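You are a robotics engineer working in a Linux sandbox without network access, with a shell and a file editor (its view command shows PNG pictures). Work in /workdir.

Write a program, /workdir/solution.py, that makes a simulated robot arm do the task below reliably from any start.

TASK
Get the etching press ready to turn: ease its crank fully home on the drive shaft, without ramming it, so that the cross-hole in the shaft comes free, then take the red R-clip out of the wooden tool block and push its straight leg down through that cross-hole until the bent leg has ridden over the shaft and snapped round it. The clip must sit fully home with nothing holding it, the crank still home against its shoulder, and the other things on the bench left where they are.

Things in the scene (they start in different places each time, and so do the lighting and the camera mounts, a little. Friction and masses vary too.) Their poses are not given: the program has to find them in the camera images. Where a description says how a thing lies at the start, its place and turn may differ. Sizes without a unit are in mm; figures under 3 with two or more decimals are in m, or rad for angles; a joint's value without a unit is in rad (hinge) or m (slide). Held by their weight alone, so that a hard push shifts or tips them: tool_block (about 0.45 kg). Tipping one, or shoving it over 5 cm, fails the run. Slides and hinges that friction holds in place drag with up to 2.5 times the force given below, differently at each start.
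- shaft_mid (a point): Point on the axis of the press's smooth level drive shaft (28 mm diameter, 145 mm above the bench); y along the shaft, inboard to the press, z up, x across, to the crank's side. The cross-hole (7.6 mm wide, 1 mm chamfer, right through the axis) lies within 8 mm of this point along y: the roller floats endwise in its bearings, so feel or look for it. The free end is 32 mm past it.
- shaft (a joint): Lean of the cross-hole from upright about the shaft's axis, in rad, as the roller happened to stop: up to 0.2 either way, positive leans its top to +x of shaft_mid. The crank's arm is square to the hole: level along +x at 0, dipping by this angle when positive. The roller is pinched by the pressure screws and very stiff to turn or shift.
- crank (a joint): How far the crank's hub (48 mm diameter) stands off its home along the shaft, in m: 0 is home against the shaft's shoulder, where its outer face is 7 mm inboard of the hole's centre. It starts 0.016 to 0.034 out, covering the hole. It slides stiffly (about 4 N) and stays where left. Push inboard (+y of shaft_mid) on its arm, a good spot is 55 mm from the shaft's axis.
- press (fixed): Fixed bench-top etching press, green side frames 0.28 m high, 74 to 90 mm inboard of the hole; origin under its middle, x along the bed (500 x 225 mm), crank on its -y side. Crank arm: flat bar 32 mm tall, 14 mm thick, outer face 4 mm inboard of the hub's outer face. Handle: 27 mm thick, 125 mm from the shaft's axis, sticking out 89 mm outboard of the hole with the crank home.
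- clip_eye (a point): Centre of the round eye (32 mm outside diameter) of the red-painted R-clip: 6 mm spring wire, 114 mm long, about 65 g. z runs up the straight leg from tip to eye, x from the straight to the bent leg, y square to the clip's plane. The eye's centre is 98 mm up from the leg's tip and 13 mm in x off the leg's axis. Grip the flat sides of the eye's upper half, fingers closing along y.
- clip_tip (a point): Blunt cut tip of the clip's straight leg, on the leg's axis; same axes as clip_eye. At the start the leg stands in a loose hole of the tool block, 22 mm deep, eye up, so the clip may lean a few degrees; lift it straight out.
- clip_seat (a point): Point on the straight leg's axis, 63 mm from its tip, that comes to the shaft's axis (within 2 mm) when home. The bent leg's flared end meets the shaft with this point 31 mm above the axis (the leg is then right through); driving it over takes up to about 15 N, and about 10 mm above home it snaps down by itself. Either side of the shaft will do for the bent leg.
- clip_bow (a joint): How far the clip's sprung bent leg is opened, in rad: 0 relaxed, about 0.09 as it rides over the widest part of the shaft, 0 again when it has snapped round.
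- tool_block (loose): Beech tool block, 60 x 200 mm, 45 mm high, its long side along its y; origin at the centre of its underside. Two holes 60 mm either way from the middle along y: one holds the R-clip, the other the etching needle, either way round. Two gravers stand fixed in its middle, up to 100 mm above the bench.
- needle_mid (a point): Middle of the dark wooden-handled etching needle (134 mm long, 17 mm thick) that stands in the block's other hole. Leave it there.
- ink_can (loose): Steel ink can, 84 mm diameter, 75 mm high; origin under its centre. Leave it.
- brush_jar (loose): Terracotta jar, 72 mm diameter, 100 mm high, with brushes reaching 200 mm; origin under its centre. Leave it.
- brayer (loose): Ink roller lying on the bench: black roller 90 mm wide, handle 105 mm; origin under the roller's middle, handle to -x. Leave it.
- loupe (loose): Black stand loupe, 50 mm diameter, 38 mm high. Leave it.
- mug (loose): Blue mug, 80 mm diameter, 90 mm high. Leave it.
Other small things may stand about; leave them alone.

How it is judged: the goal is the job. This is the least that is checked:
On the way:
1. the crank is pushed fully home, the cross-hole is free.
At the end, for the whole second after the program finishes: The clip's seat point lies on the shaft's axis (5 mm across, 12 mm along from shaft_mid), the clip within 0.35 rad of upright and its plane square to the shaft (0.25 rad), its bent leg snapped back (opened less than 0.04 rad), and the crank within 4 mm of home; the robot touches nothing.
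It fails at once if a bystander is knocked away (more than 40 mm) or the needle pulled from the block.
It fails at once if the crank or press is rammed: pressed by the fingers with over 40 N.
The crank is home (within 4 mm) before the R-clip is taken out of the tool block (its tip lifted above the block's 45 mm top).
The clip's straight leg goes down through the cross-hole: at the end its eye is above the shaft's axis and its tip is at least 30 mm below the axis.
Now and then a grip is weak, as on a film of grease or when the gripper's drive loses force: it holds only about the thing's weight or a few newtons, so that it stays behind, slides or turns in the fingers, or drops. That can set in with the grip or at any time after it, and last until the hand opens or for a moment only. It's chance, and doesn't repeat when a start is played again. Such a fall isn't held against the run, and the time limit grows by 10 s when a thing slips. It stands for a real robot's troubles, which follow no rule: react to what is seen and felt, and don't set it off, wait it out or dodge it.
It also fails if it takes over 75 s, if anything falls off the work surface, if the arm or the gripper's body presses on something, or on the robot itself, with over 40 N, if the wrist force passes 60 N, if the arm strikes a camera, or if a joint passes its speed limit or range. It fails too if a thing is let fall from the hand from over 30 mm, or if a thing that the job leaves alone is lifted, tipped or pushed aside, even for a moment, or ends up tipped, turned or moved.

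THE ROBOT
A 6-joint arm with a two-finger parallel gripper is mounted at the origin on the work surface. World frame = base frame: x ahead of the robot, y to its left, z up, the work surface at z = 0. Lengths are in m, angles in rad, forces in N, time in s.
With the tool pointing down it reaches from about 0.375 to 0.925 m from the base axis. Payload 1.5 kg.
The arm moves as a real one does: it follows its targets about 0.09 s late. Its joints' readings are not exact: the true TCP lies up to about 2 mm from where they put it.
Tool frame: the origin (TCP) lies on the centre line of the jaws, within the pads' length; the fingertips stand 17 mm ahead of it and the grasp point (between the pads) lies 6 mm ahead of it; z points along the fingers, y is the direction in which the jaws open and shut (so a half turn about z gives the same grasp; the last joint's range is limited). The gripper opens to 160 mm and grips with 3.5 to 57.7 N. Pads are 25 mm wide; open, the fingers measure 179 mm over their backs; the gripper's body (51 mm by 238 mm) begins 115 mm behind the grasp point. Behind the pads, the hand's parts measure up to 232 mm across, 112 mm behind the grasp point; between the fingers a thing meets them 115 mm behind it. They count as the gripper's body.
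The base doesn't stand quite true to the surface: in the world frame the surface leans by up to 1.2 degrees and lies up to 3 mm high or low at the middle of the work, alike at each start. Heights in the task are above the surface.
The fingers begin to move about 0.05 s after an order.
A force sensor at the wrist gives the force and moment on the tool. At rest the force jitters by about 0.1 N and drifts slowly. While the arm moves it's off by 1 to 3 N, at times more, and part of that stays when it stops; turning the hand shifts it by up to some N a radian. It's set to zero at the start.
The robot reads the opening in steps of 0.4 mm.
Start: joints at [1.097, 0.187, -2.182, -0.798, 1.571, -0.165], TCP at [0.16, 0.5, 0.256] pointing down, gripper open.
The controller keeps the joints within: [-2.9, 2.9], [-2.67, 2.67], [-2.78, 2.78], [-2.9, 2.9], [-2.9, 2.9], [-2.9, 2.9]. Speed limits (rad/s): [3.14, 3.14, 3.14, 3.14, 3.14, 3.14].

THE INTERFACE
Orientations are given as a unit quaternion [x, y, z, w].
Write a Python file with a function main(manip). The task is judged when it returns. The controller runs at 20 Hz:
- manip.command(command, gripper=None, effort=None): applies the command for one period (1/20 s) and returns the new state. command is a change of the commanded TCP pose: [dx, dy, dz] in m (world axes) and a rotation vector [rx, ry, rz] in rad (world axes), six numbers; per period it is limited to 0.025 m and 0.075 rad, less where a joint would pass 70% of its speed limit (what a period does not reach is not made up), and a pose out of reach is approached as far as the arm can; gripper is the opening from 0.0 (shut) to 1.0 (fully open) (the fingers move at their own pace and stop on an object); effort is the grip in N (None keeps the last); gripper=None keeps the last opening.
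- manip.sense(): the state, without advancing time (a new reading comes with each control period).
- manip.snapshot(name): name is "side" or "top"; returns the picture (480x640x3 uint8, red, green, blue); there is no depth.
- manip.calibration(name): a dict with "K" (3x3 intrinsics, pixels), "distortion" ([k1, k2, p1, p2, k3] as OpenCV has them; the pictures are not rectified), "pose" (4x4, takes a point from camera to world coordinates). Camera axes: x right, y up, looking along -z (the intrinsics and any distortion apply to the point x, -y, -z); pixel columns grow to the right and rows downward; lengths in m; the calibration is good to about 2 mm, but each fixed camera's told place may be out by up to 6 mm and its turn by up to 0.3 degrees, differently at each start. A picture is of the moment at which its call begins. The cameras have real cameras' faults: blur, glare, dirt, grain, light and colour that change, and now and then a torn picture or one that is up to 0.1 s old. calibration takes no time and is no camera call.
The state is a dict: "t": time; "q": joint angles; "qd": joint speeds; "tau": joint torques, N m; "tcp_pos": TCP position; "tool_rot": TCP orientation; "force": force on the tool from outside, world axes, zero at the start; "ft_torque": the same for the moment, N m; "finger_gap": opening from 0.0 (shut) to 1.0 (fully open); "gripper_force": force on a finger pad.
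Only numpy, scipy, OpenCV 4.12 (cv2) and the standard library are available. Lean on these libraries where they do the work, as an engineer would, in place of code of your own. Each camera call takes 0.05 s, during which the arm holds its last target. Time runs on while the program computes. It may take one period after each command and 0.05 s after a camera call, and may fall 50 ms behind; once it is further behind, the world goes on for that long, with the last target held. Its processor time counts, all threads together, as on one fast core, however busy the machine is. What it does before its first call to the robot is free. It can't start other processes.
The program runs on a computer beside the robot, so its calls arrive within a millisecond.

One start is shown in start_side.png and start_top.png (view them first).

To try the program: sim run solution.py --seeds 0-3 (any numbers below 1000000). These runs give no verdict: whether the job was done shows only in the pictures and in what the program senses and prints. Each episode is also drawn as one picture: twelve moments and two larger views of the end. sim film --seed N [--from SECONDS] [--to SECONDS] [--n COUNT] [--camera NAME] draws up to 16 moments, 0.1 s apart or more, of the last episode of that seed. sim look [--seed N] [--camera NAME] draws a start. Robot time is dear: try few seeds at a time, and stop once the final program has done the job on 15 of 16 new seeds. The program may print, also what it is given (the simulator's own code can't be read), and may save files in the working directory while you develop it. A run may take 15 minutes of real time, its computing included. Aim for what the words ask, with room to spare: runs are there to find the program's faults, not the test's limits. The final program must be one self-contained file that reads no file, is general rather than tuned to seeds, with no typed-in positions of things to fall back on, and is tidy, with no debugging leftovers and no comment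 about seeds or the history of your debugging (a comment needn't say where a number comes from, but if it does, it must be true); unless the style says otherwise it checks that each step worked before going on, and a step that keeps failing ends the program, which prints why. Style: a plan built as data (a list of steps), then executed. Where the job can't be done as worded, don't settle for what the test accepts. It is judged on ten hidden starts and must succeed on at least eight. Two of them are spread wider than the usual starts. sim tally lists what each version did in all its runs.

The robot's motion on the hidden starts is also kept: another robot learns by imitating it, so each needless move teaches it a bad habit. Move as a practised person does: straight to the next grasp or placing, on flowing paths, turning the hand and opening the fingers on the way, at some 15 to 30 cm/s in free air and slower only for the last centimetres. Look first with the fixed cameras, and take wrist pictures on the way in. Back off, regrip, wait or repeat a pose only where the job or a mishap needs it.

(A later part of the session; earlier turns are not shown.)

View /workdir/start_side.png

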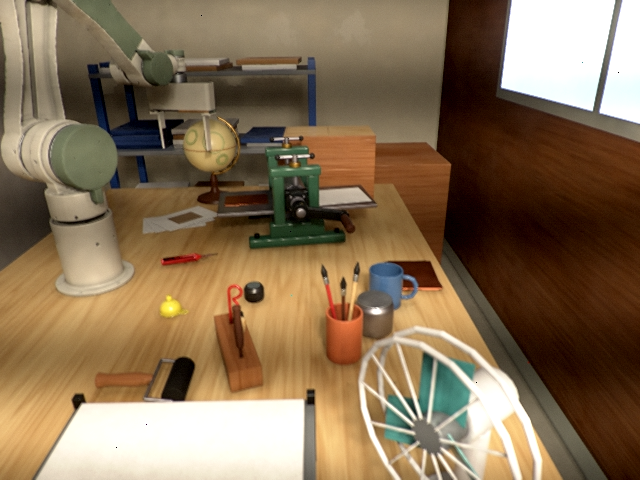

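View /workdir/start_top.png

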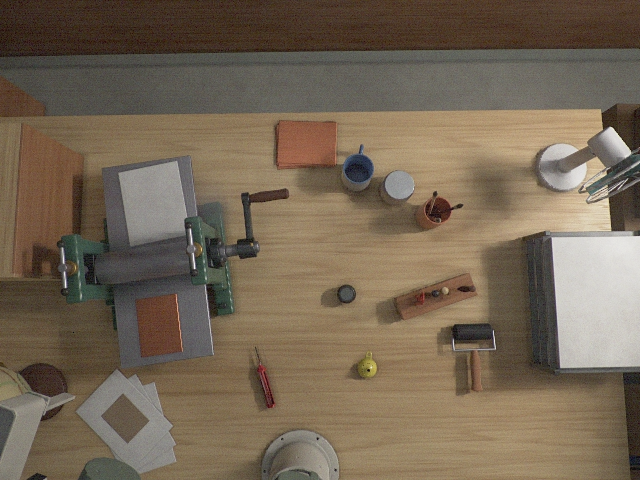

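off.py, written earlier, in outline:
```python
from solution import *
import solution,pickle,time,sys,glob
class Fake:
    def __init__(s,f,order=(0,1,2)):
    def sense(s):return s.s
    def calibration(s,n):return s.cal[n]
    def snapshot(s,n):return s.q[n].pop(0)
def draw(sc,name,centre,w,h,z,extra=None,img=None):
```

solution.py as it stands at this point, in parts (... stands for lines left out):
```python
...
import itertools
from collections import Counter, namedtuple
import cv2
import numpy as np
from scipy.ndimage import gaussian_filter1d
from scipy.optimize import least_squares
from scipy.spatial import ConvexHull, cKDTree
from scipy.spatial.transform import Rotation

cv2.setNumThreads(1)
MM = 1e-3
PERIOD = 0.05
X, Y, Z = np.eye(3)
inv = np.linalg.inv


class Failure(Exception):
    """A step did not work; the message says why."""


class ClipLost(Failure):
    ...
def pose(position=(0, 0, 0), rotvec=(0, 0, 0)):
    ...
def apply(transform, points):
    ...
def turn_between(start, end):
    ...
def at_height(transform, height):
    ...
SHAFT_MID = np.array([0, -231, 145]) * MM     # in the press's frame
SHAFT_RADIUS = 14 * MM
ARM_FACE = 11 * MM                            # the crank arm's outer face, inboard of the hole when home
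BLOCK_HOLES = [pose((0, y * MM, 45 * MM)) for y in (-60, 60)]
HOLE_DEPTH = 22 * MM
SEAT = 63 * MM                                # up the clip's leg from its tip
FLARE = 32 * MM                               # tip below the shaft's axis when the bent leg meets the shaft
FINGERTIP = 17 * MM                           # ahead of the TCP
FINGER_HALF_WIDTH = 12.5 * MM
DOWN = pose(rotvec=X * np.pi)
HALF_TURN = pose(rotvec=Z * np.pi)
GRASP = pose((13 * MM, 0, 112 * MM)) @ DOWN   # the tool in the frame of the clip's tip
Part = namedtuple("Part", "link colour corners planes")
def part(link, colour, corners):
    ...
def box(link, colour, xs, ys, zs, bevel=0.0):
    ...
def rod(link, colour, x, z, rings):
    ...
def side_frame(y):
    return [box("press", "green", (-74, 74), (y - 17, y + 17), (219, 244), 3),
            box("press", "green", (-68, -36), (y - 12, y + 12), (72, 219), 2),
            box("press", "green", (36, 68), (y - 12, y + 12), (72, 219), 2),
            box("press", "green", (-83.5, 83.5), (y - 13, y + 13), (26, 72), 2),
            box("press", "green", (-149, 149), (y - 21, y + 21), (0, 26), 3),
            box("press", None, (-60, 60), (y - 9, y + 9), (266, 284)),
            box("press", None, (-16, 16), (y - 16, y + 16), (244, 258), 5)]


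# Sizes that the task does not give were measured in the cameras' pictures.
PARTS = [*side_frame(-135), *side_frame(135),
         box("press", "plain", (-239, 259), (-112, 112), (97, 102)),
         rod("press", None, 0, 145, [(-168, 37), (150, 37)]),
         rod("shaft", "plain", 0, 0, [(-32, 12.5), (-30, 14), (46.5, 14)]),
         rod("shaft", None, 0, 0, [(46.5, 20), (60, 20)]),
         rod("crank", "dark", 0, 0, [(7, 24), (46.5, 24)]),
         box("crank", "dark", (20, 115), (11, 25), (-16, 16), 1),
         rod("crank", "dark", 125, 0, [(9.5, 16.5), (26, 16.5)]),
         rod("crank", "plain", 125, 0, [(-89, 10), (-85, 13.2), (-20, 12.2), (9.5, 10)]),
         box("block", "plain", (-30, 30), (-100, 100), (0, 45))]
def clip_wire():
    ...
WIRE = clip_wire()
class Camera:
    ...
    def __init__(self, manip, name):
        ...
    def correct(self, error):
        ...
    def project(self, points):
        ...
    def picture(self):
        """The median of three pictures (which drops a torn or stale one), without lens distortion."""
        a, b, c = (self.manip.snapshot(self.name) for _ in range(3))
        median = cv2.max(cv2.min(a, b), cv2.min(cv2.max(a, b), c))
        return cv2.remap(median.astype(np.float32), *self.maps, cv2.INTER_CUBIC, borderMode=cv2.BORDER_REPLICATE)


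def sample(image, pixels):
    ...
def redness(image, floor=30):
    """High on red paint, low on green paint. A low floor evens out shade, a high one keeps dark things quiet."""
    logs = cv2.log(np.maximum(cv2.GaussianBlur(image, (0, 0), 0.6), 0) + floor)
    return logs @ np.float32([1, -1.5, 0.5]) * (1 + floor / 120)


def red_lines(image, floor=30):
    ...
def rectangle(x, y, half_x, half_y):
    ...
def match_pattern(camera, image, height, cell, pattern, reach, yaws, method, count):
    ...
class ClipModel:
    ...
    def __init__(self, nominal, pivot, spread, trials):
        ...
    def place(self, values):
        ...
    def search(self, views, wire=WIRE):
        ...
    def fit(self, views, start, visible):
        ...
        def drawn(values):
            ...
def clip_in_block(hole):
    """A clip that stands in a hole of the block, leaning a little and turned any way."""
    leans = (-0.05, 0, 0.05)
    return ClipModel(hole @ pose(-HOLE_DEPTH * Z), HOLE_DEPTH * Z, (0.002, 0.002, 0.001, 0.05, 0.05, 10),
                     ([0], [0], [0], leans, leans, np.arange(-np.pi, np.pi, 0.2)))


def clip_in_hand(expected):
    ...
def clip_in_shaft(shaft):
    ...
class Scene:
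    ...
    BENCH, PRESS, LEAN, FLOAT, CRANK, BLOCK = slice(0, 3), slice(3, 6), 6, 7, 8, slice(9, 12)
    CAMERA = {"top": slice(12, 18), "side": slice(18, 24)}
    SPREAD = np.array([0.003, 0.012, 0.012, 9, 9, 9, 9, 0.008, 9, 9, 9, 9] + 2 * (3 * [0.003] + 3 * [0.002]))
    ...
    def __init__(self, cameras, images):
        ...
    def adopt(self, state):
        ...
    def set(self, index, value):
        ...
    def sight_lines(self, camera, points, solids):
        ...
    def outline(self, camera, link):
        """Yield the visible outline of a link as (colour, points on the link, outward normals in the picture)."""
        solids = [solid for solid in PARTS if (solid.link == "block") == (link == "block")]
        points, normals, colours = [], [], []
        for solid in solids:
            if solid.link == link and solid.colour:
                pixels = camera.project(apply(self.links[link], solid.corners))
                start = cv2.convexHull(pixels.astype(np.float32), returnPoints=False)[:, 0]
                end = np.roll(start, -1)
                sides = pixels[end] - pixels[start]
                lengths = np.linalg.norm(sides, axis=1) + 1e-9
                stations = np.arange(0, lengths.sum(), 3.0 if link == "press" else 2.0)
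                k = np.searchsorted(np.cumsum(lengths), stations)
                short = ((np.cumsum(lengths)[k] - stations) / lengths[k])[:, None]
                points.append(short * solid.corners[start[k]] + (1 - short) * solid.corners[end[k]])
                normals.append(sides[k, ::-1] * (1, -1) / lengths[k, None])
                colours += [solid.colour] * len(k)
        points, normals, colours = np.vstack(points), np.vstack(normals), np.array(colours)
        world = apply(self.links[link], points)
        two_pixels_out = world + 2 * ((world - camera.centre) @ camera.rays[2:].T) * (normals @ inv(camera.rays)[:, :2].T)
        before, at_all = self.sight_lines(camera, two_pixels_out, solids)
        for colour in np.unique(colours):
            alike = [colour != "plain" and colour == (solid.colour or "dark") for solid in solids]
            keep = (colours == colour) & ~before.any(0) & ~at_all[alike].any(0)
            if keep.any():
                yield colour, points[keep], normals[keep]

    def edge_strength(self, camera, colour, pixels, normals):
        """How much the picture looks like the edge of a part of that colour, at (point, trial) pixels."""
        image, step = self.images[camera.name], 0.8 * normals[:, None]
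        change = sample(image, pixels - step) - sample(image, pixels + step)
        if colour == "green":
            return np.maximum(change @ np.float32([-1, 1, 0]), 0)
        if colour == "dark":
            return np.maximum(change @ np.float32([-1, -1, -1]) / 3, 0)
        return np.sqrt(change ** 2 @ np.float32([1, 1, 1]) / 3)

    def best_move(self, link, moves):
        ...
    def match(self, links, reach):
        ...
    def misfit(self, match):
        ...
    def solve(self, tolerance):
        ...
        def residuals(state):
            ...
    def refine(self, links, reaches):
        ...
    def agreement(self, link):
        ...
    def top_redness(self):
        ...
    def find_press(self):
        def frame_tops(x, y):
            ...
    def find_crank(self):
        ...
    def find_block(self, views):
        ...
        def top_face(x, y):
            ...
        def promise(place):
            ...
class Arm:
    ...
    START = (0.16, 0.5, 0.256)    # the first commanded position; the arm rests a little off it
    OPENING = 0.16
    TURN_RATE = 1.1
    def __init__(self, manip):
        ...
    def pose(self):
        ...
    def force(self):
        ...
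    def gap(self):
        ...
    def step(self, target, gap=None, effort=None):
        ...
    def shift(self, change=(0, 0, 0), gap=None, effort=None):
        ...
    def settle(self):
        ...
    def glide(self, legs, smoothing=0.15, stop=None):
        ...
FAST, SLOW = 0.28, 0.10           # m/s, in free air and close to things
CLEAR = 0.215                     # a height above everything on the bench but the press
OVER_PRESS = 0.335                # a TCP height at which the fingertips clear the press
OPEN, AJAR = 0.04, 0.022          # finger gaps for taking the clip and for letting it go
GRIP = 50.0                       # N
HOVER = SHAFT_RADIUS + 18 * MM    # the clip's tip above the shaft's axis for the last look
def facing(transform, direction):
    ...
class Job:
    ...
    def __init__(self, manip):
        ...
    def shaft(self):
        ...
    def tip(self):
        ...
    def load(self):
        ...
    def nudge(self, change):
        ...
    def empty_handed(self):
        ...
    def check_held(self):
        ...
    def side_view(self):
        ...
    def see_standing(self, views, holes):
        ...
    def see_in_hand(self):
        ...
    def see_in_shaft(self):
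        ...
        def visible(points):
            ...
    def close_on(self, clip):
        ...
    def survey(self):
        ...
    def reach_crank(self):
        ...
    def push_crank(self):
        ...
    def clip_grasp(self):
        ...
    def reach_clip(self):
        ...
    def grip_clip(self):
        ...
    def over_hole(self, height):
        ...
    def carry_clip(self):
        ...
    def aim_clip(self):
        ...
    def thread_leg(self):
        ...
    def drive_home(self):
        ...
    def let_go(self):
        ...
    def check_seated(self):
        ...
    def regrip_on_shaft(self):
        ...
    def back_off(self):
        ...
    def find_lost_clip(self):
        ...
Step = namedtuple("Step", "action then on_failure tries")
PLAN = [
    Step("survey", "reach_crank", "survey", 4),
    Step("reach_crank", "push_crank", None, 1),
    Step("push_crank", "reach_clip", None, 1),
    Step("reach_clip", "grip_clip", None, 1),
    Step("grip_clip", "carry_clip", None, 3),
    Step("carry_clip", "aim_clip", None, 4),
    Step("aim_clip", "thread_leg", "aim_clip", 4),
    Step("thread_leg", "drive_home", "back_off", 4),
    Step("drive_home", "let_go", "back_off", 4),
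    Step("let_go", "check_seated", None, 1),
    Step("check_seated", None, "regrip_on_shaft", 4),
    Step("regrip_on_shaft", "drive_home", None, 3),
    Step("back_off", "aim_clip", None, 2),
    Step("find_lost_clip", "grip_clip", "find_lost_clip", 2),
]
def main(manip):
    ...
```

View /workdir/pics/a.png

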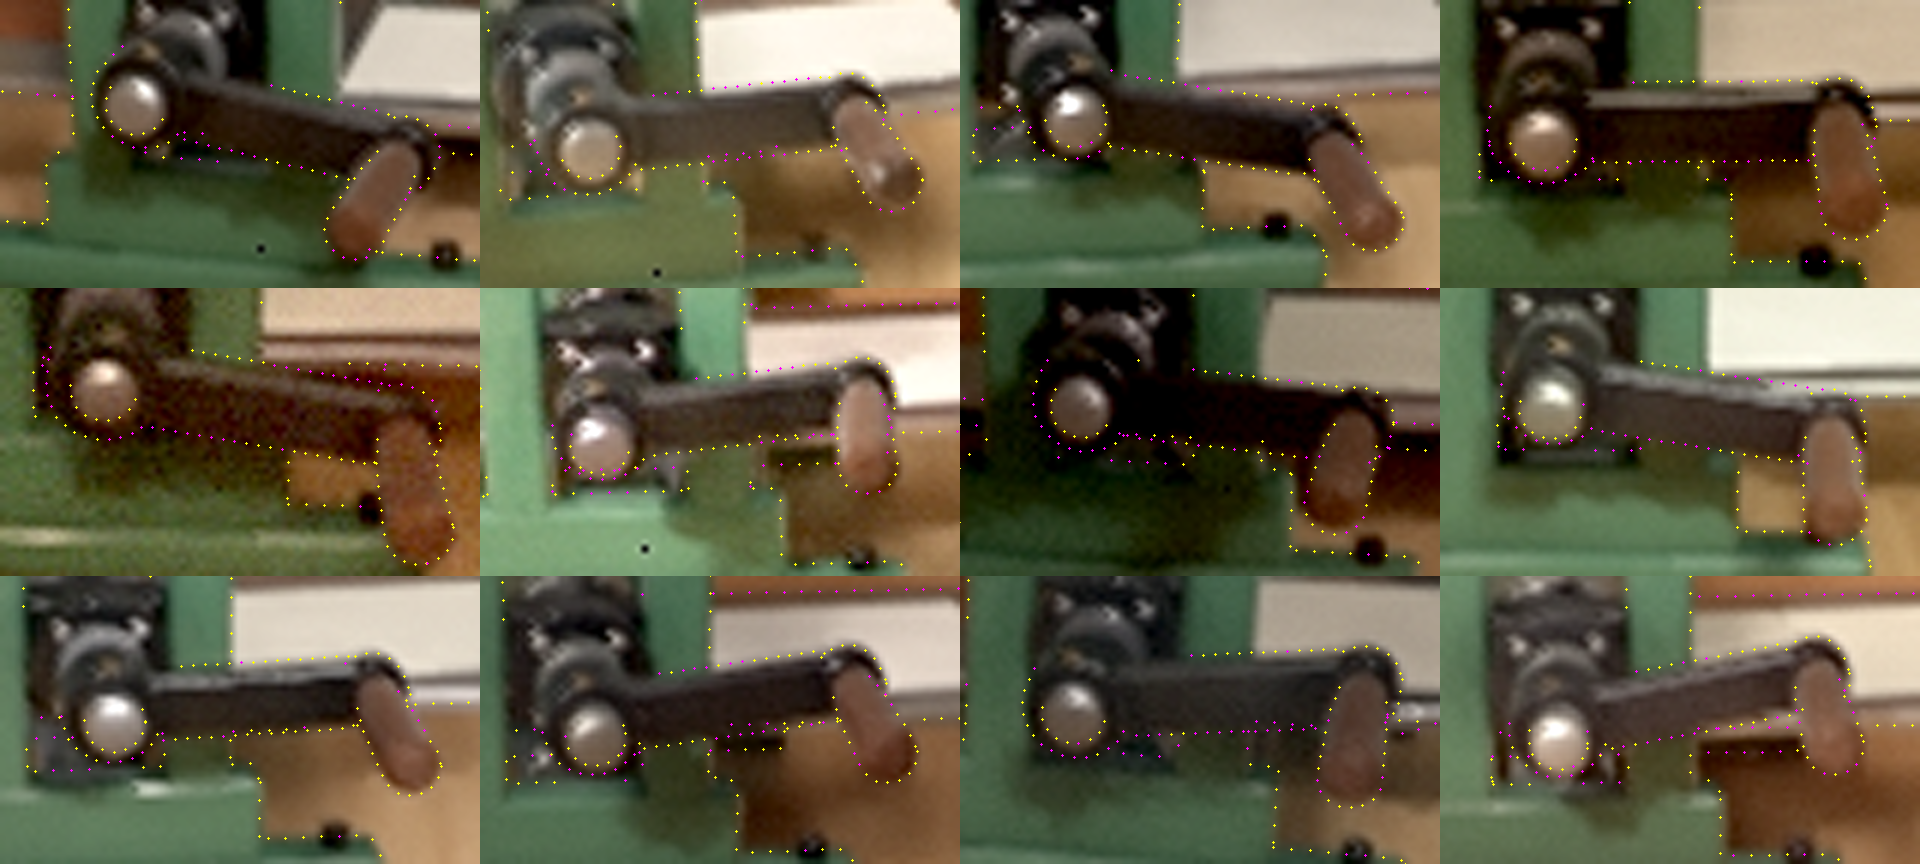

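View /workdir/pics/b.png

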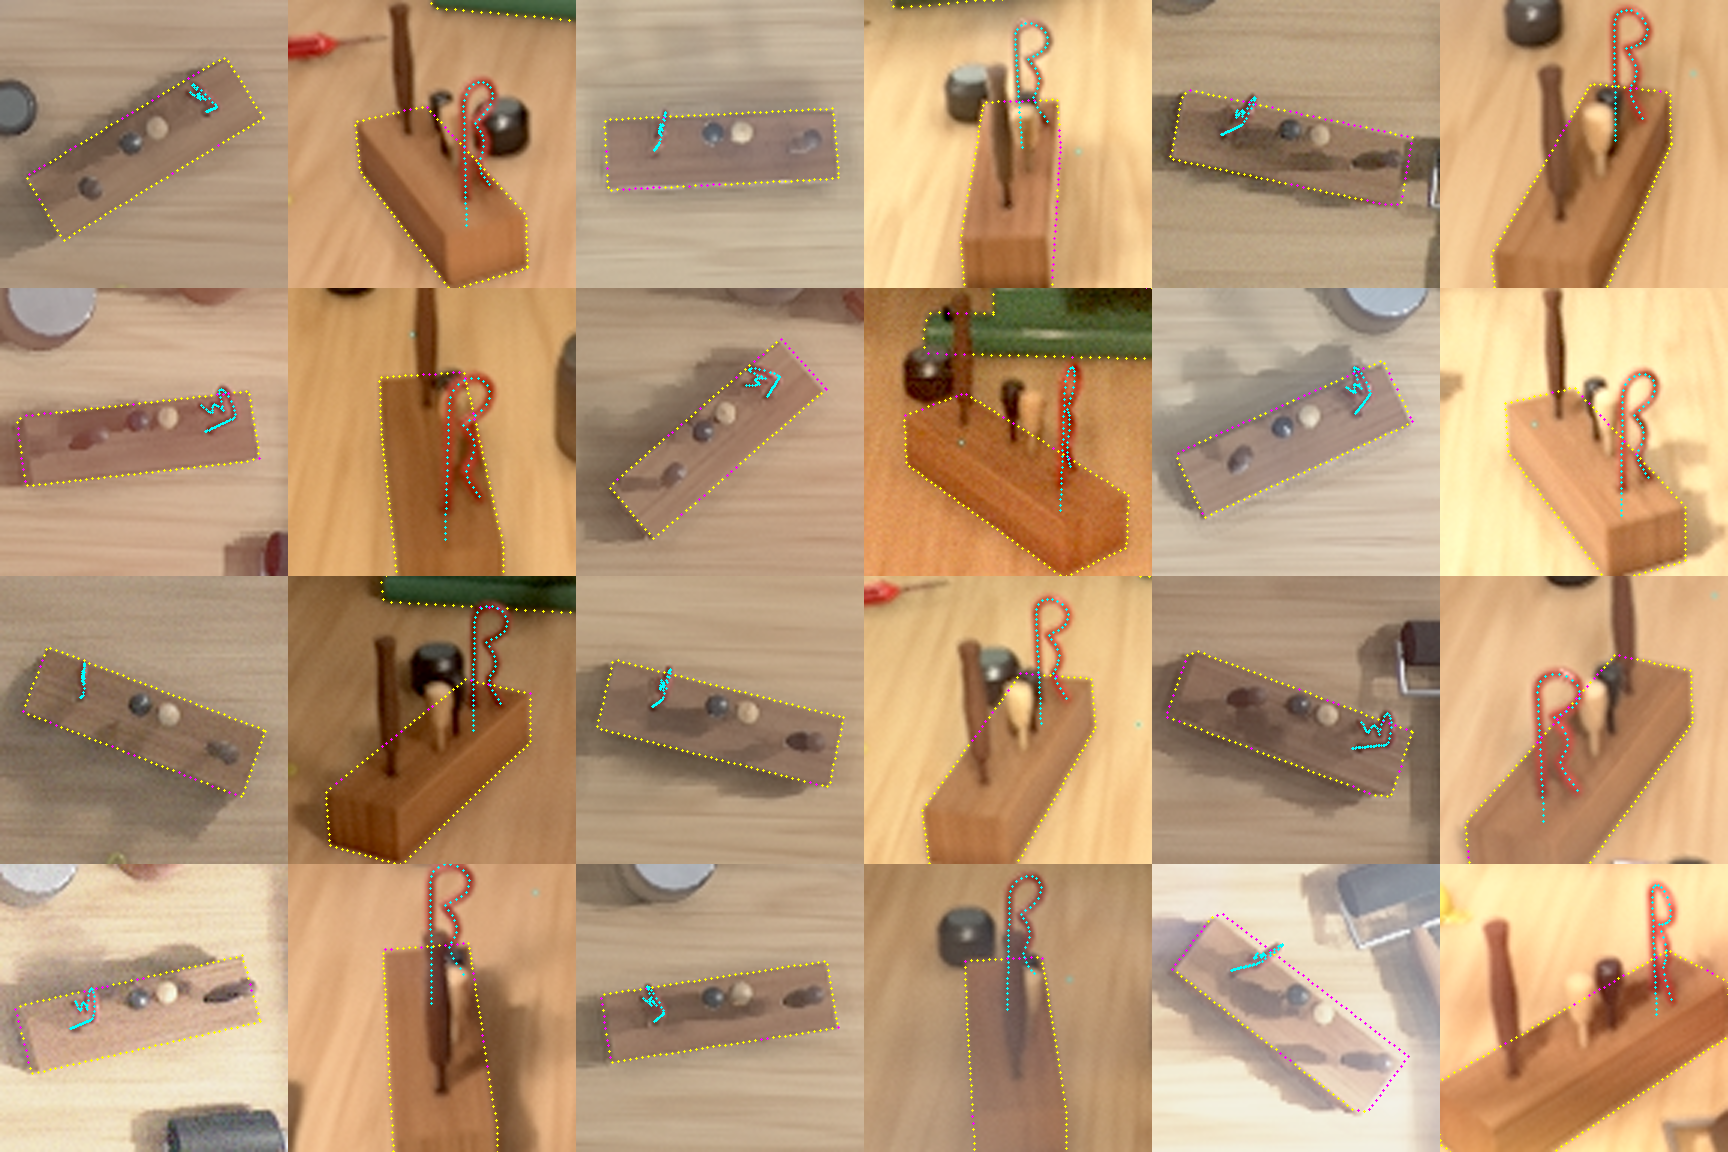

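```bash
cd /workdir; cat > t3.py <<'E'
from off import *
orig=Scene.edge_strength;om=Scene.outline
def outline(s,cam,link):
    for c,p,n in om(s,cam,link): yield ('wood' if link=='block' else c),p,n
Scene.outline=outline
for mode in range(4):
  def es(s,cam,col,px,n):
    if col!='wood' or mode==0: return orig(s,cam,col,px,n)
    im,st=s.images[cam.name],(.8 if mode<3 else 1.0)*n[:,None]
    a,b=sample(im,px-st),sample(im,px+st)
    r=np.maximum((np.log(np.maximum(a,0)+30)-np.log(np.maximum(b,0)+30))@np.float32([1,-1.5,.5]),0)*200
    pl=np.sqrt(((a-b)**2).mean(-1))
    return r if mode in(1,3) else np.sqrt(r*pl)
  Scene.edge_strength=es;R=[]
  for i in range(12):
    j=Job(Fake(f'data/s{i}.pkl'));j.survey();sc=j.scene;B=sc.links['block']
    views=[(c,red_lines(sc.images[n])) for n,c in sc.cameras.items()]
    h=BLOCK_HOLES[int(j.standing[1,3]>0)];m=clip_in_block(B@h);m.spread=np.array([.02,.02,.005,.05,.05,10])
    C,q=m.fit(views,m.search([(c,cv2.GaussianBlur(l,(0,0),1)) for c,l in views])[1],lambda p:apply(inv(B),p)[:,2]>.046)
    d=apply(inv(B@h)@C,[0,0,.022])*1e3;R.append(d)
    print(mode,i,sc.state[9:12]*1e3,'%.2f %.2f'%(sc.agreement('block'),q),d,apply(C,[0,0,.022])*1e3)
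  print(np.mean(R,0),np.std(R,0))
E
export OPENBLAS_NUM_THREADS=1; python3 t3.py
```

```text
0 0 [ 415.3 -199.2  531.4] 0.87 0.89 [-0.9 -3.3  1.3] [ 446.1 -254.2   43.8]
0 1 [ 481.7 -213.8   28. ] 0.76 0.74 [ 2.4 -1.5  0.1] [ 482.1 -155.2   41.4]
0 2 [ 485.  -346.5 -192.2] 0.74 0.86 [-0.7  3.5 -1.3] [ 495.8 -283.7   44.2]
0 3 [ 548.1 -361.   133.1] 0.88 0.94 [ 0.4 -1.6 -0.5] [ 556.  -421.5   47.3]
0 4 [ 553.5 -232.8  721. ] 0.81 0.91 [ 0.4  0.1 -0.7] [ 592.8 -277.4   43.5]
0 5 [ 565.2 -217.8  410.4] 0.81 0.92 [-1.  -1.1 -0.8] [ 588.1 -274.    43.6]
0 6 [ 410.4 -203.6 -355. ] 0.87 0.94 [ 0.3 -1.7 -0.6] [ 430.4 -148.6   43. ]
0 7 [ 422.2 -249.3 -217.1] 0.93 0.89 [ 0.3 -0.7 -0.3] [ 434.6 -191.2   42.6]
0 8 [ 465.1 -377.6 -334.6] 0.82 0.93 [0.6 0.  0.1] [ 445.5 -434.1   45.2]
0 9 [ 499.3 -382.2  195.8] 0.80 0.78 [ 1.6  0.2 -1.4] [ 488.7 -322.6   41.8]
0 10 [ 509.2 -271.4  175.7] 0.87 0.73 [ 0.8 -2.2  0.3] [ 499.4 -214.2   45.6]
0 11 [ 428.6 -397.3 -677. ] 0.63 0.90 [-2.1  1.7 -1.6] [ 465.3 -347.5   45.6]
[ 0.2 -0.5 -0.4] [1.2 1.8 0.8]
1 0 [ 415.  -198.6  525.3] 0.82 0.90 [-0.6 -3.5  0.5] [ 446.  -253.7   43.4]
1 1 [ 481.5 -213.2   33.6] 0.71 0.75 [ 2.8 -1.1 -0.7] [ 481.9 -154.1   41.1]
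1 2 [ 484.2 -341.9 -182.4] 0.63 0.86 [ 1.5 -0.6 -0. ] [ 495.7 -283.6   44.5]
1 3 [ 547.4 -360.3  135.8] 0.62 0.94 [ 0.8 -2.1 -0.4] [ 555.9 -421.3   47.1]
1 4 [ 552.6 -230.4  713.5] 0.69 0.92 [-0.1 -2.5 -0.6] [ 592.9 -277.6   43.6]
1 5 [ 564.4 -217.   407.8] 0.86 0.92 [-0.4 -2.  -0.2] [ 588.  -273.8   43.9]
1 6 [ 410.  -201.9 -355.6] 0.71 0.94 [ 0.9 -2.8 -0.6] [ 430.3 -148.1   43. ]
1 7 [ 421.2 -248.  -209. ] 0.72 0.89 [ 1.6 -1.4 -1. ] [ 434.4 -190.7   42.4]
1 8 [ 464.4 -376.4 -328.8] 0.61 0.93 [ 0.7 -0.3 -0.3] [ 445.1 -433.4   44.6]
1 9 [ 499.7 -382.8  196.8] 0.65 0.78 [ 1.3 -0.1 -2.2] [ 488.9 -323.5   42.2]
1 10 [ 508.7 -270.   171.6] 0.87 0.74 [ 0.8 -3.1 -0.3] [ 499.3 -213.6   45.2]
1 11 [ 426.9 -393.5 -681.1] 0.79 0.91 [1.7 0.1 0.6] [ 465.6 -347.6   46.3]
[ 0.9 -1.6 -0.4] [0.9 1.2 0.7]
2 0 [ 415.2 -198.8  528.3] 0.91 0.90 [-0.8 -3.4  1.2] [ 446.  -253.9   43.6]
2 1 [ 481.6 -213.5   30.2] 0.76 0.75 [ 2.5 -1.4 -0.3] [ 482.  -154.7   41.3]
2 2 [ 484.5 -342.1 -188.2] 0.75 0.86 [ 0.9 -0.5  0.6] [ 495.8 -283.7   44.6]
2 3 [ 548.1 -360.   132.3] 0.84 0.94 [ 0.5 -1.8 -0.4] [ 556.  -420.8   47. ]
2 4 [ 553.1 -231.2  716.6] 0.83 0.91 [-0.1 -1.5 -0. ] [ 592.9 -277.5   43.6]
2 5 [ 564.9 -217.   410.9] 0.84 0.92 [-1.  -1.7 -0.2] [ 588.1 -273.7   43.8]
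2 6 [ 410.2 -202.8 -355.3] 0.86 0.94 [ 0.5 -2.1 -0.6] [ 430.4 -148.3   43. ]
2 7 [ 421.8 -248.4 -215.7] 0.88 0.89 [ 0.7 -1.  -0.7] [ 434.4 -190.7   42.4]
2 8 [ 464.7 -376.8 -332.1] 0.70 0.93 [ 0.6 -0.   0.1] [ 445.2 -433.5   44.7]
2 9 [ 499.8 -382.9  197.8] 0.77 0.78 [ 1.4  0.7 -1.8] [ 488.8 -322.8   42.1]
2 10 [ 508.9 -270.6  174.2] 0.90 0.73 [ 0.8 -2.8 -0.1] [ 499.3 -213.9   45.4]
2 11 [ 427.4 -393.2 -678.9] 0.82 0.92 [ 1.2 -0.1  1. ] [ 465.5 -347.1   46.1]
[ 0.6 -1.3 -0.1] [0.9 1.2 0.8]
3 0 [ 414.9 -198.5  525. ] 0.87 0.90 [-0.4 -3.6  0.6] [ 446.  -253.7   43.4]
3 1 [ 481.4 -213.4   31.5] 0.74 0.75 [ 2.8 -1.  -0.7] [ 482.  -154.2   41. ]
3 2 [ 484.2 -343.8 -179.6] 0.58 0.86 [ 1.2  1.5 -0.7] [ 495.7 -283.3   44.4]
3 3 [ 547.6 -360.3  133.5] 0.62 0.94 [ 0.8 -2.  -0.5] [ 556.  -421.1   47. ]
3 4 [ 553.2 -231.6  714.6] 0.70 0.91 [ 0.2 -1.2 -0.3] [ 592.8 -277.6   43.7]
3 5 [ 564.4 -217.2  407.5] 0.88 0.92 [-0.4 -1.8  0. ] [ 588.  -273.9   44. ]
3 6 [ 409.9 -202.1 -355.3] 0.73 0.94 [ 1.  -2.5 -0.5] [ 430.3 -148.1   43. ]
3 7 [ 421.2 -248.1 -210.4] 0.75 0.89 [ 1.6 -1.3 -1. ] [ 434.4 -190.7   42.4]
3 8 [ 464.3 -376.2 -329.9] 0.61 0.93 [ 0.8 -0.3 -0.2] [ 445.1 -433.3   44.5]
3 9 [ 499.9 -383.   197.7] 0.67 0.78 [ 1.3  0.9 -1.7] [ 488.7 -322.8   42.4]
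3 10 [ 508.8 -270.1  171.2] 0.91 0.74 [ 0.7 -3.  -0.3] [ 499.3 -213.7   45.2]
3 11 [ 426.9 -393.6 -680.9] 0.77 0.91 [1.8 0.1 0.6] [ 465.6 -347.8   46.3]
[ 0.9 -1.2 -0.4] [0.9 1.5 0.6]
```

```bash
cd /workdir; python3 - <<'E'
s=open('solution.py').read()
s=s.replace('box("block", "plain"','box("block", "wood"')
s=s.replace('''        change = sample(image, pixels - step) - sample(image, pixels + step)
''','''        inside, outside = sample(image, pixels - step), sample(image, pixels + step)
        change = inside - outside
''')
s=s.replace('''        return np.sqrt(change ** 2 @ np.float32([1, 1, 1]) / 3)
''','''        contrast = np.sqrt(change ** 2 @ np.float32([1, 1, 1]) / 3)
        if colour == "wood":    # redder than the bench, which a shadow is not
            return np.sqrt(contrast * np.maximum(200 * np.log((inside + 30) / (outside + 30)) @ RED, 0))
        return contrast
''')
s=s.replace('logs @ np.float32([1, -1.5, 0.5])','logs @ RED').replace("inv = np.linalg.inv\n","RED = np.float32([1, -1.5, 0.5])    # weights of red, green and blue that pick out red\ninv = np.linalg.inv\n")
s=s.replace('''        return cv2.remap(median.astype(np.float32), *self.maps, cv2.INTER_CUBIC, borderMode=cv2.BORDER_REPLICATE)''','''        return cv2.remap(median, *self.maps, cv2.INTER_CUBIC, borderMode=cv2.BORDER_REPLICATE).astype(np.float32)''')
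s=s.replace("np.maximum(cv2.GaussianBlur(image, (0, 0), 0.6), 0) + floor","cv2.GaussianBlur(image, (0, 0), 0.6) + floor")
s=s.replace('colour != "plain" and colour == (solid.colour or "dark")','colour in ("green", "dark") and colour == (solid.colour or "dark")')
s=s.replace("(0.002, 0.002, 0.001, 0.05, 0.05, 10)","(0.004, 0.004, 0.001, 0.05, 0.05, 10)")
open('solution.py','w').write(s)
E
cat > dev.sh <<'E'
cat solution.py devtail.py > dev.py; sim run dev.py --seeds $1
E
sh dev.sh 0-3
```

```text
seed 0: ran (18.33 s, 0.23 s of it while the program computed)
  peaks (forces smoothed over 0.04 s; joint_speed as a share of its limit): {'wrist_N': 20.71, 'joint_speed': 0.46}
  printed:
    Done: the crank is home and the clip is seated.
    key 72092 survey@0.5 reach_cr@4.1 push_cra@6.1 reach_cl@8.9 grip_cli@9.3 carry_cl@12.3 aim_clip@13.1 thread_l@13.9 drive_ho@15.9 let_go@16.9 check_se@17.0
    ['survey 0.89', 'aim_clip 0.88', 'check_se 0.85']
seed 1: ran (19.08 s, 0.28 s of it while the program computed)
  peaks (forces smoothed over 0.04 s; joint_speed as a share of its limit): {'wrist_N': 17.16, 'joint_speed': 0.31}
  printed:
    Done: the crank is home and the clip is seated.
    key 94264 survey@0.5 reach_cr@4.1 push_cra@6.3 reach_cl@9.8 grip_cli@10.2 carry_cl@12.9 aim_clip@13.8 thread_l@14.6 drive_ho@16.7 let_go@17.6 check_se@17.8
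    ['survey 0.75', 'aim_clip 0.79', 'check_se 0.78']
seed 2: ran (22.57 s, 0.23 s of it while the program computed)
  peaks (forces smoothed over 0.04 s; joint_speed as a share of its limit): {'wrist_N': 16.4, 'joint_speed': 0.25}
  printed:
    carry_clip: the clip has slipped out of the fingers
    Done: the crank is home and the clip is seated.
    key 7854 survey@0.5 reach_cr@4.5 push_cra@6.5 reach_cl@10.1 grip_cli@10.5 carry_cl@11.3 find_los@12.8 grip_cli@13.2 carry_cl@16.5 aim_clip@17.3 thread_l@18.1 drive_ho@20.2 let_go@21.1 check_se@21.3
    ['survey 0.86', 'find_los 0.85', 'aim_clip 0.88', 'check_se 0.77']
seed 3: ran (19.02 s, 0.23 s of it while the program computed)
  peaks (forces smoothed over 0.04 s; joint_speed as a share of its limit): {'wrist_N': 17.23, 'joint_speed': 0.28}
  printed:
    Done: the crank is home and the clip is seated.
    key 38010 survey@0.5 reach_cr@4.5 push_cra@6.3 reach_cl@9.3 grip_cli@9.7 carry_cl@12.9 aim_clip@13.7 thread_l@14.6 drive_ho@16.6 let_go@17.6 check_se@17.7
    ['survey 0.94', 'aim_clip 0.87', 'check_se 0.82']
seed 0 drawn, picture: /workdir/pics/film_17_0.png
seed 1 drawn, picture: /workdir/pics/film_17_1.png
seed 2 drawn, picture: /workdir/pics/film_17_2.png
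seed 3 drawn, picture: /workdir/pics/film_17_3.png
4 run
```

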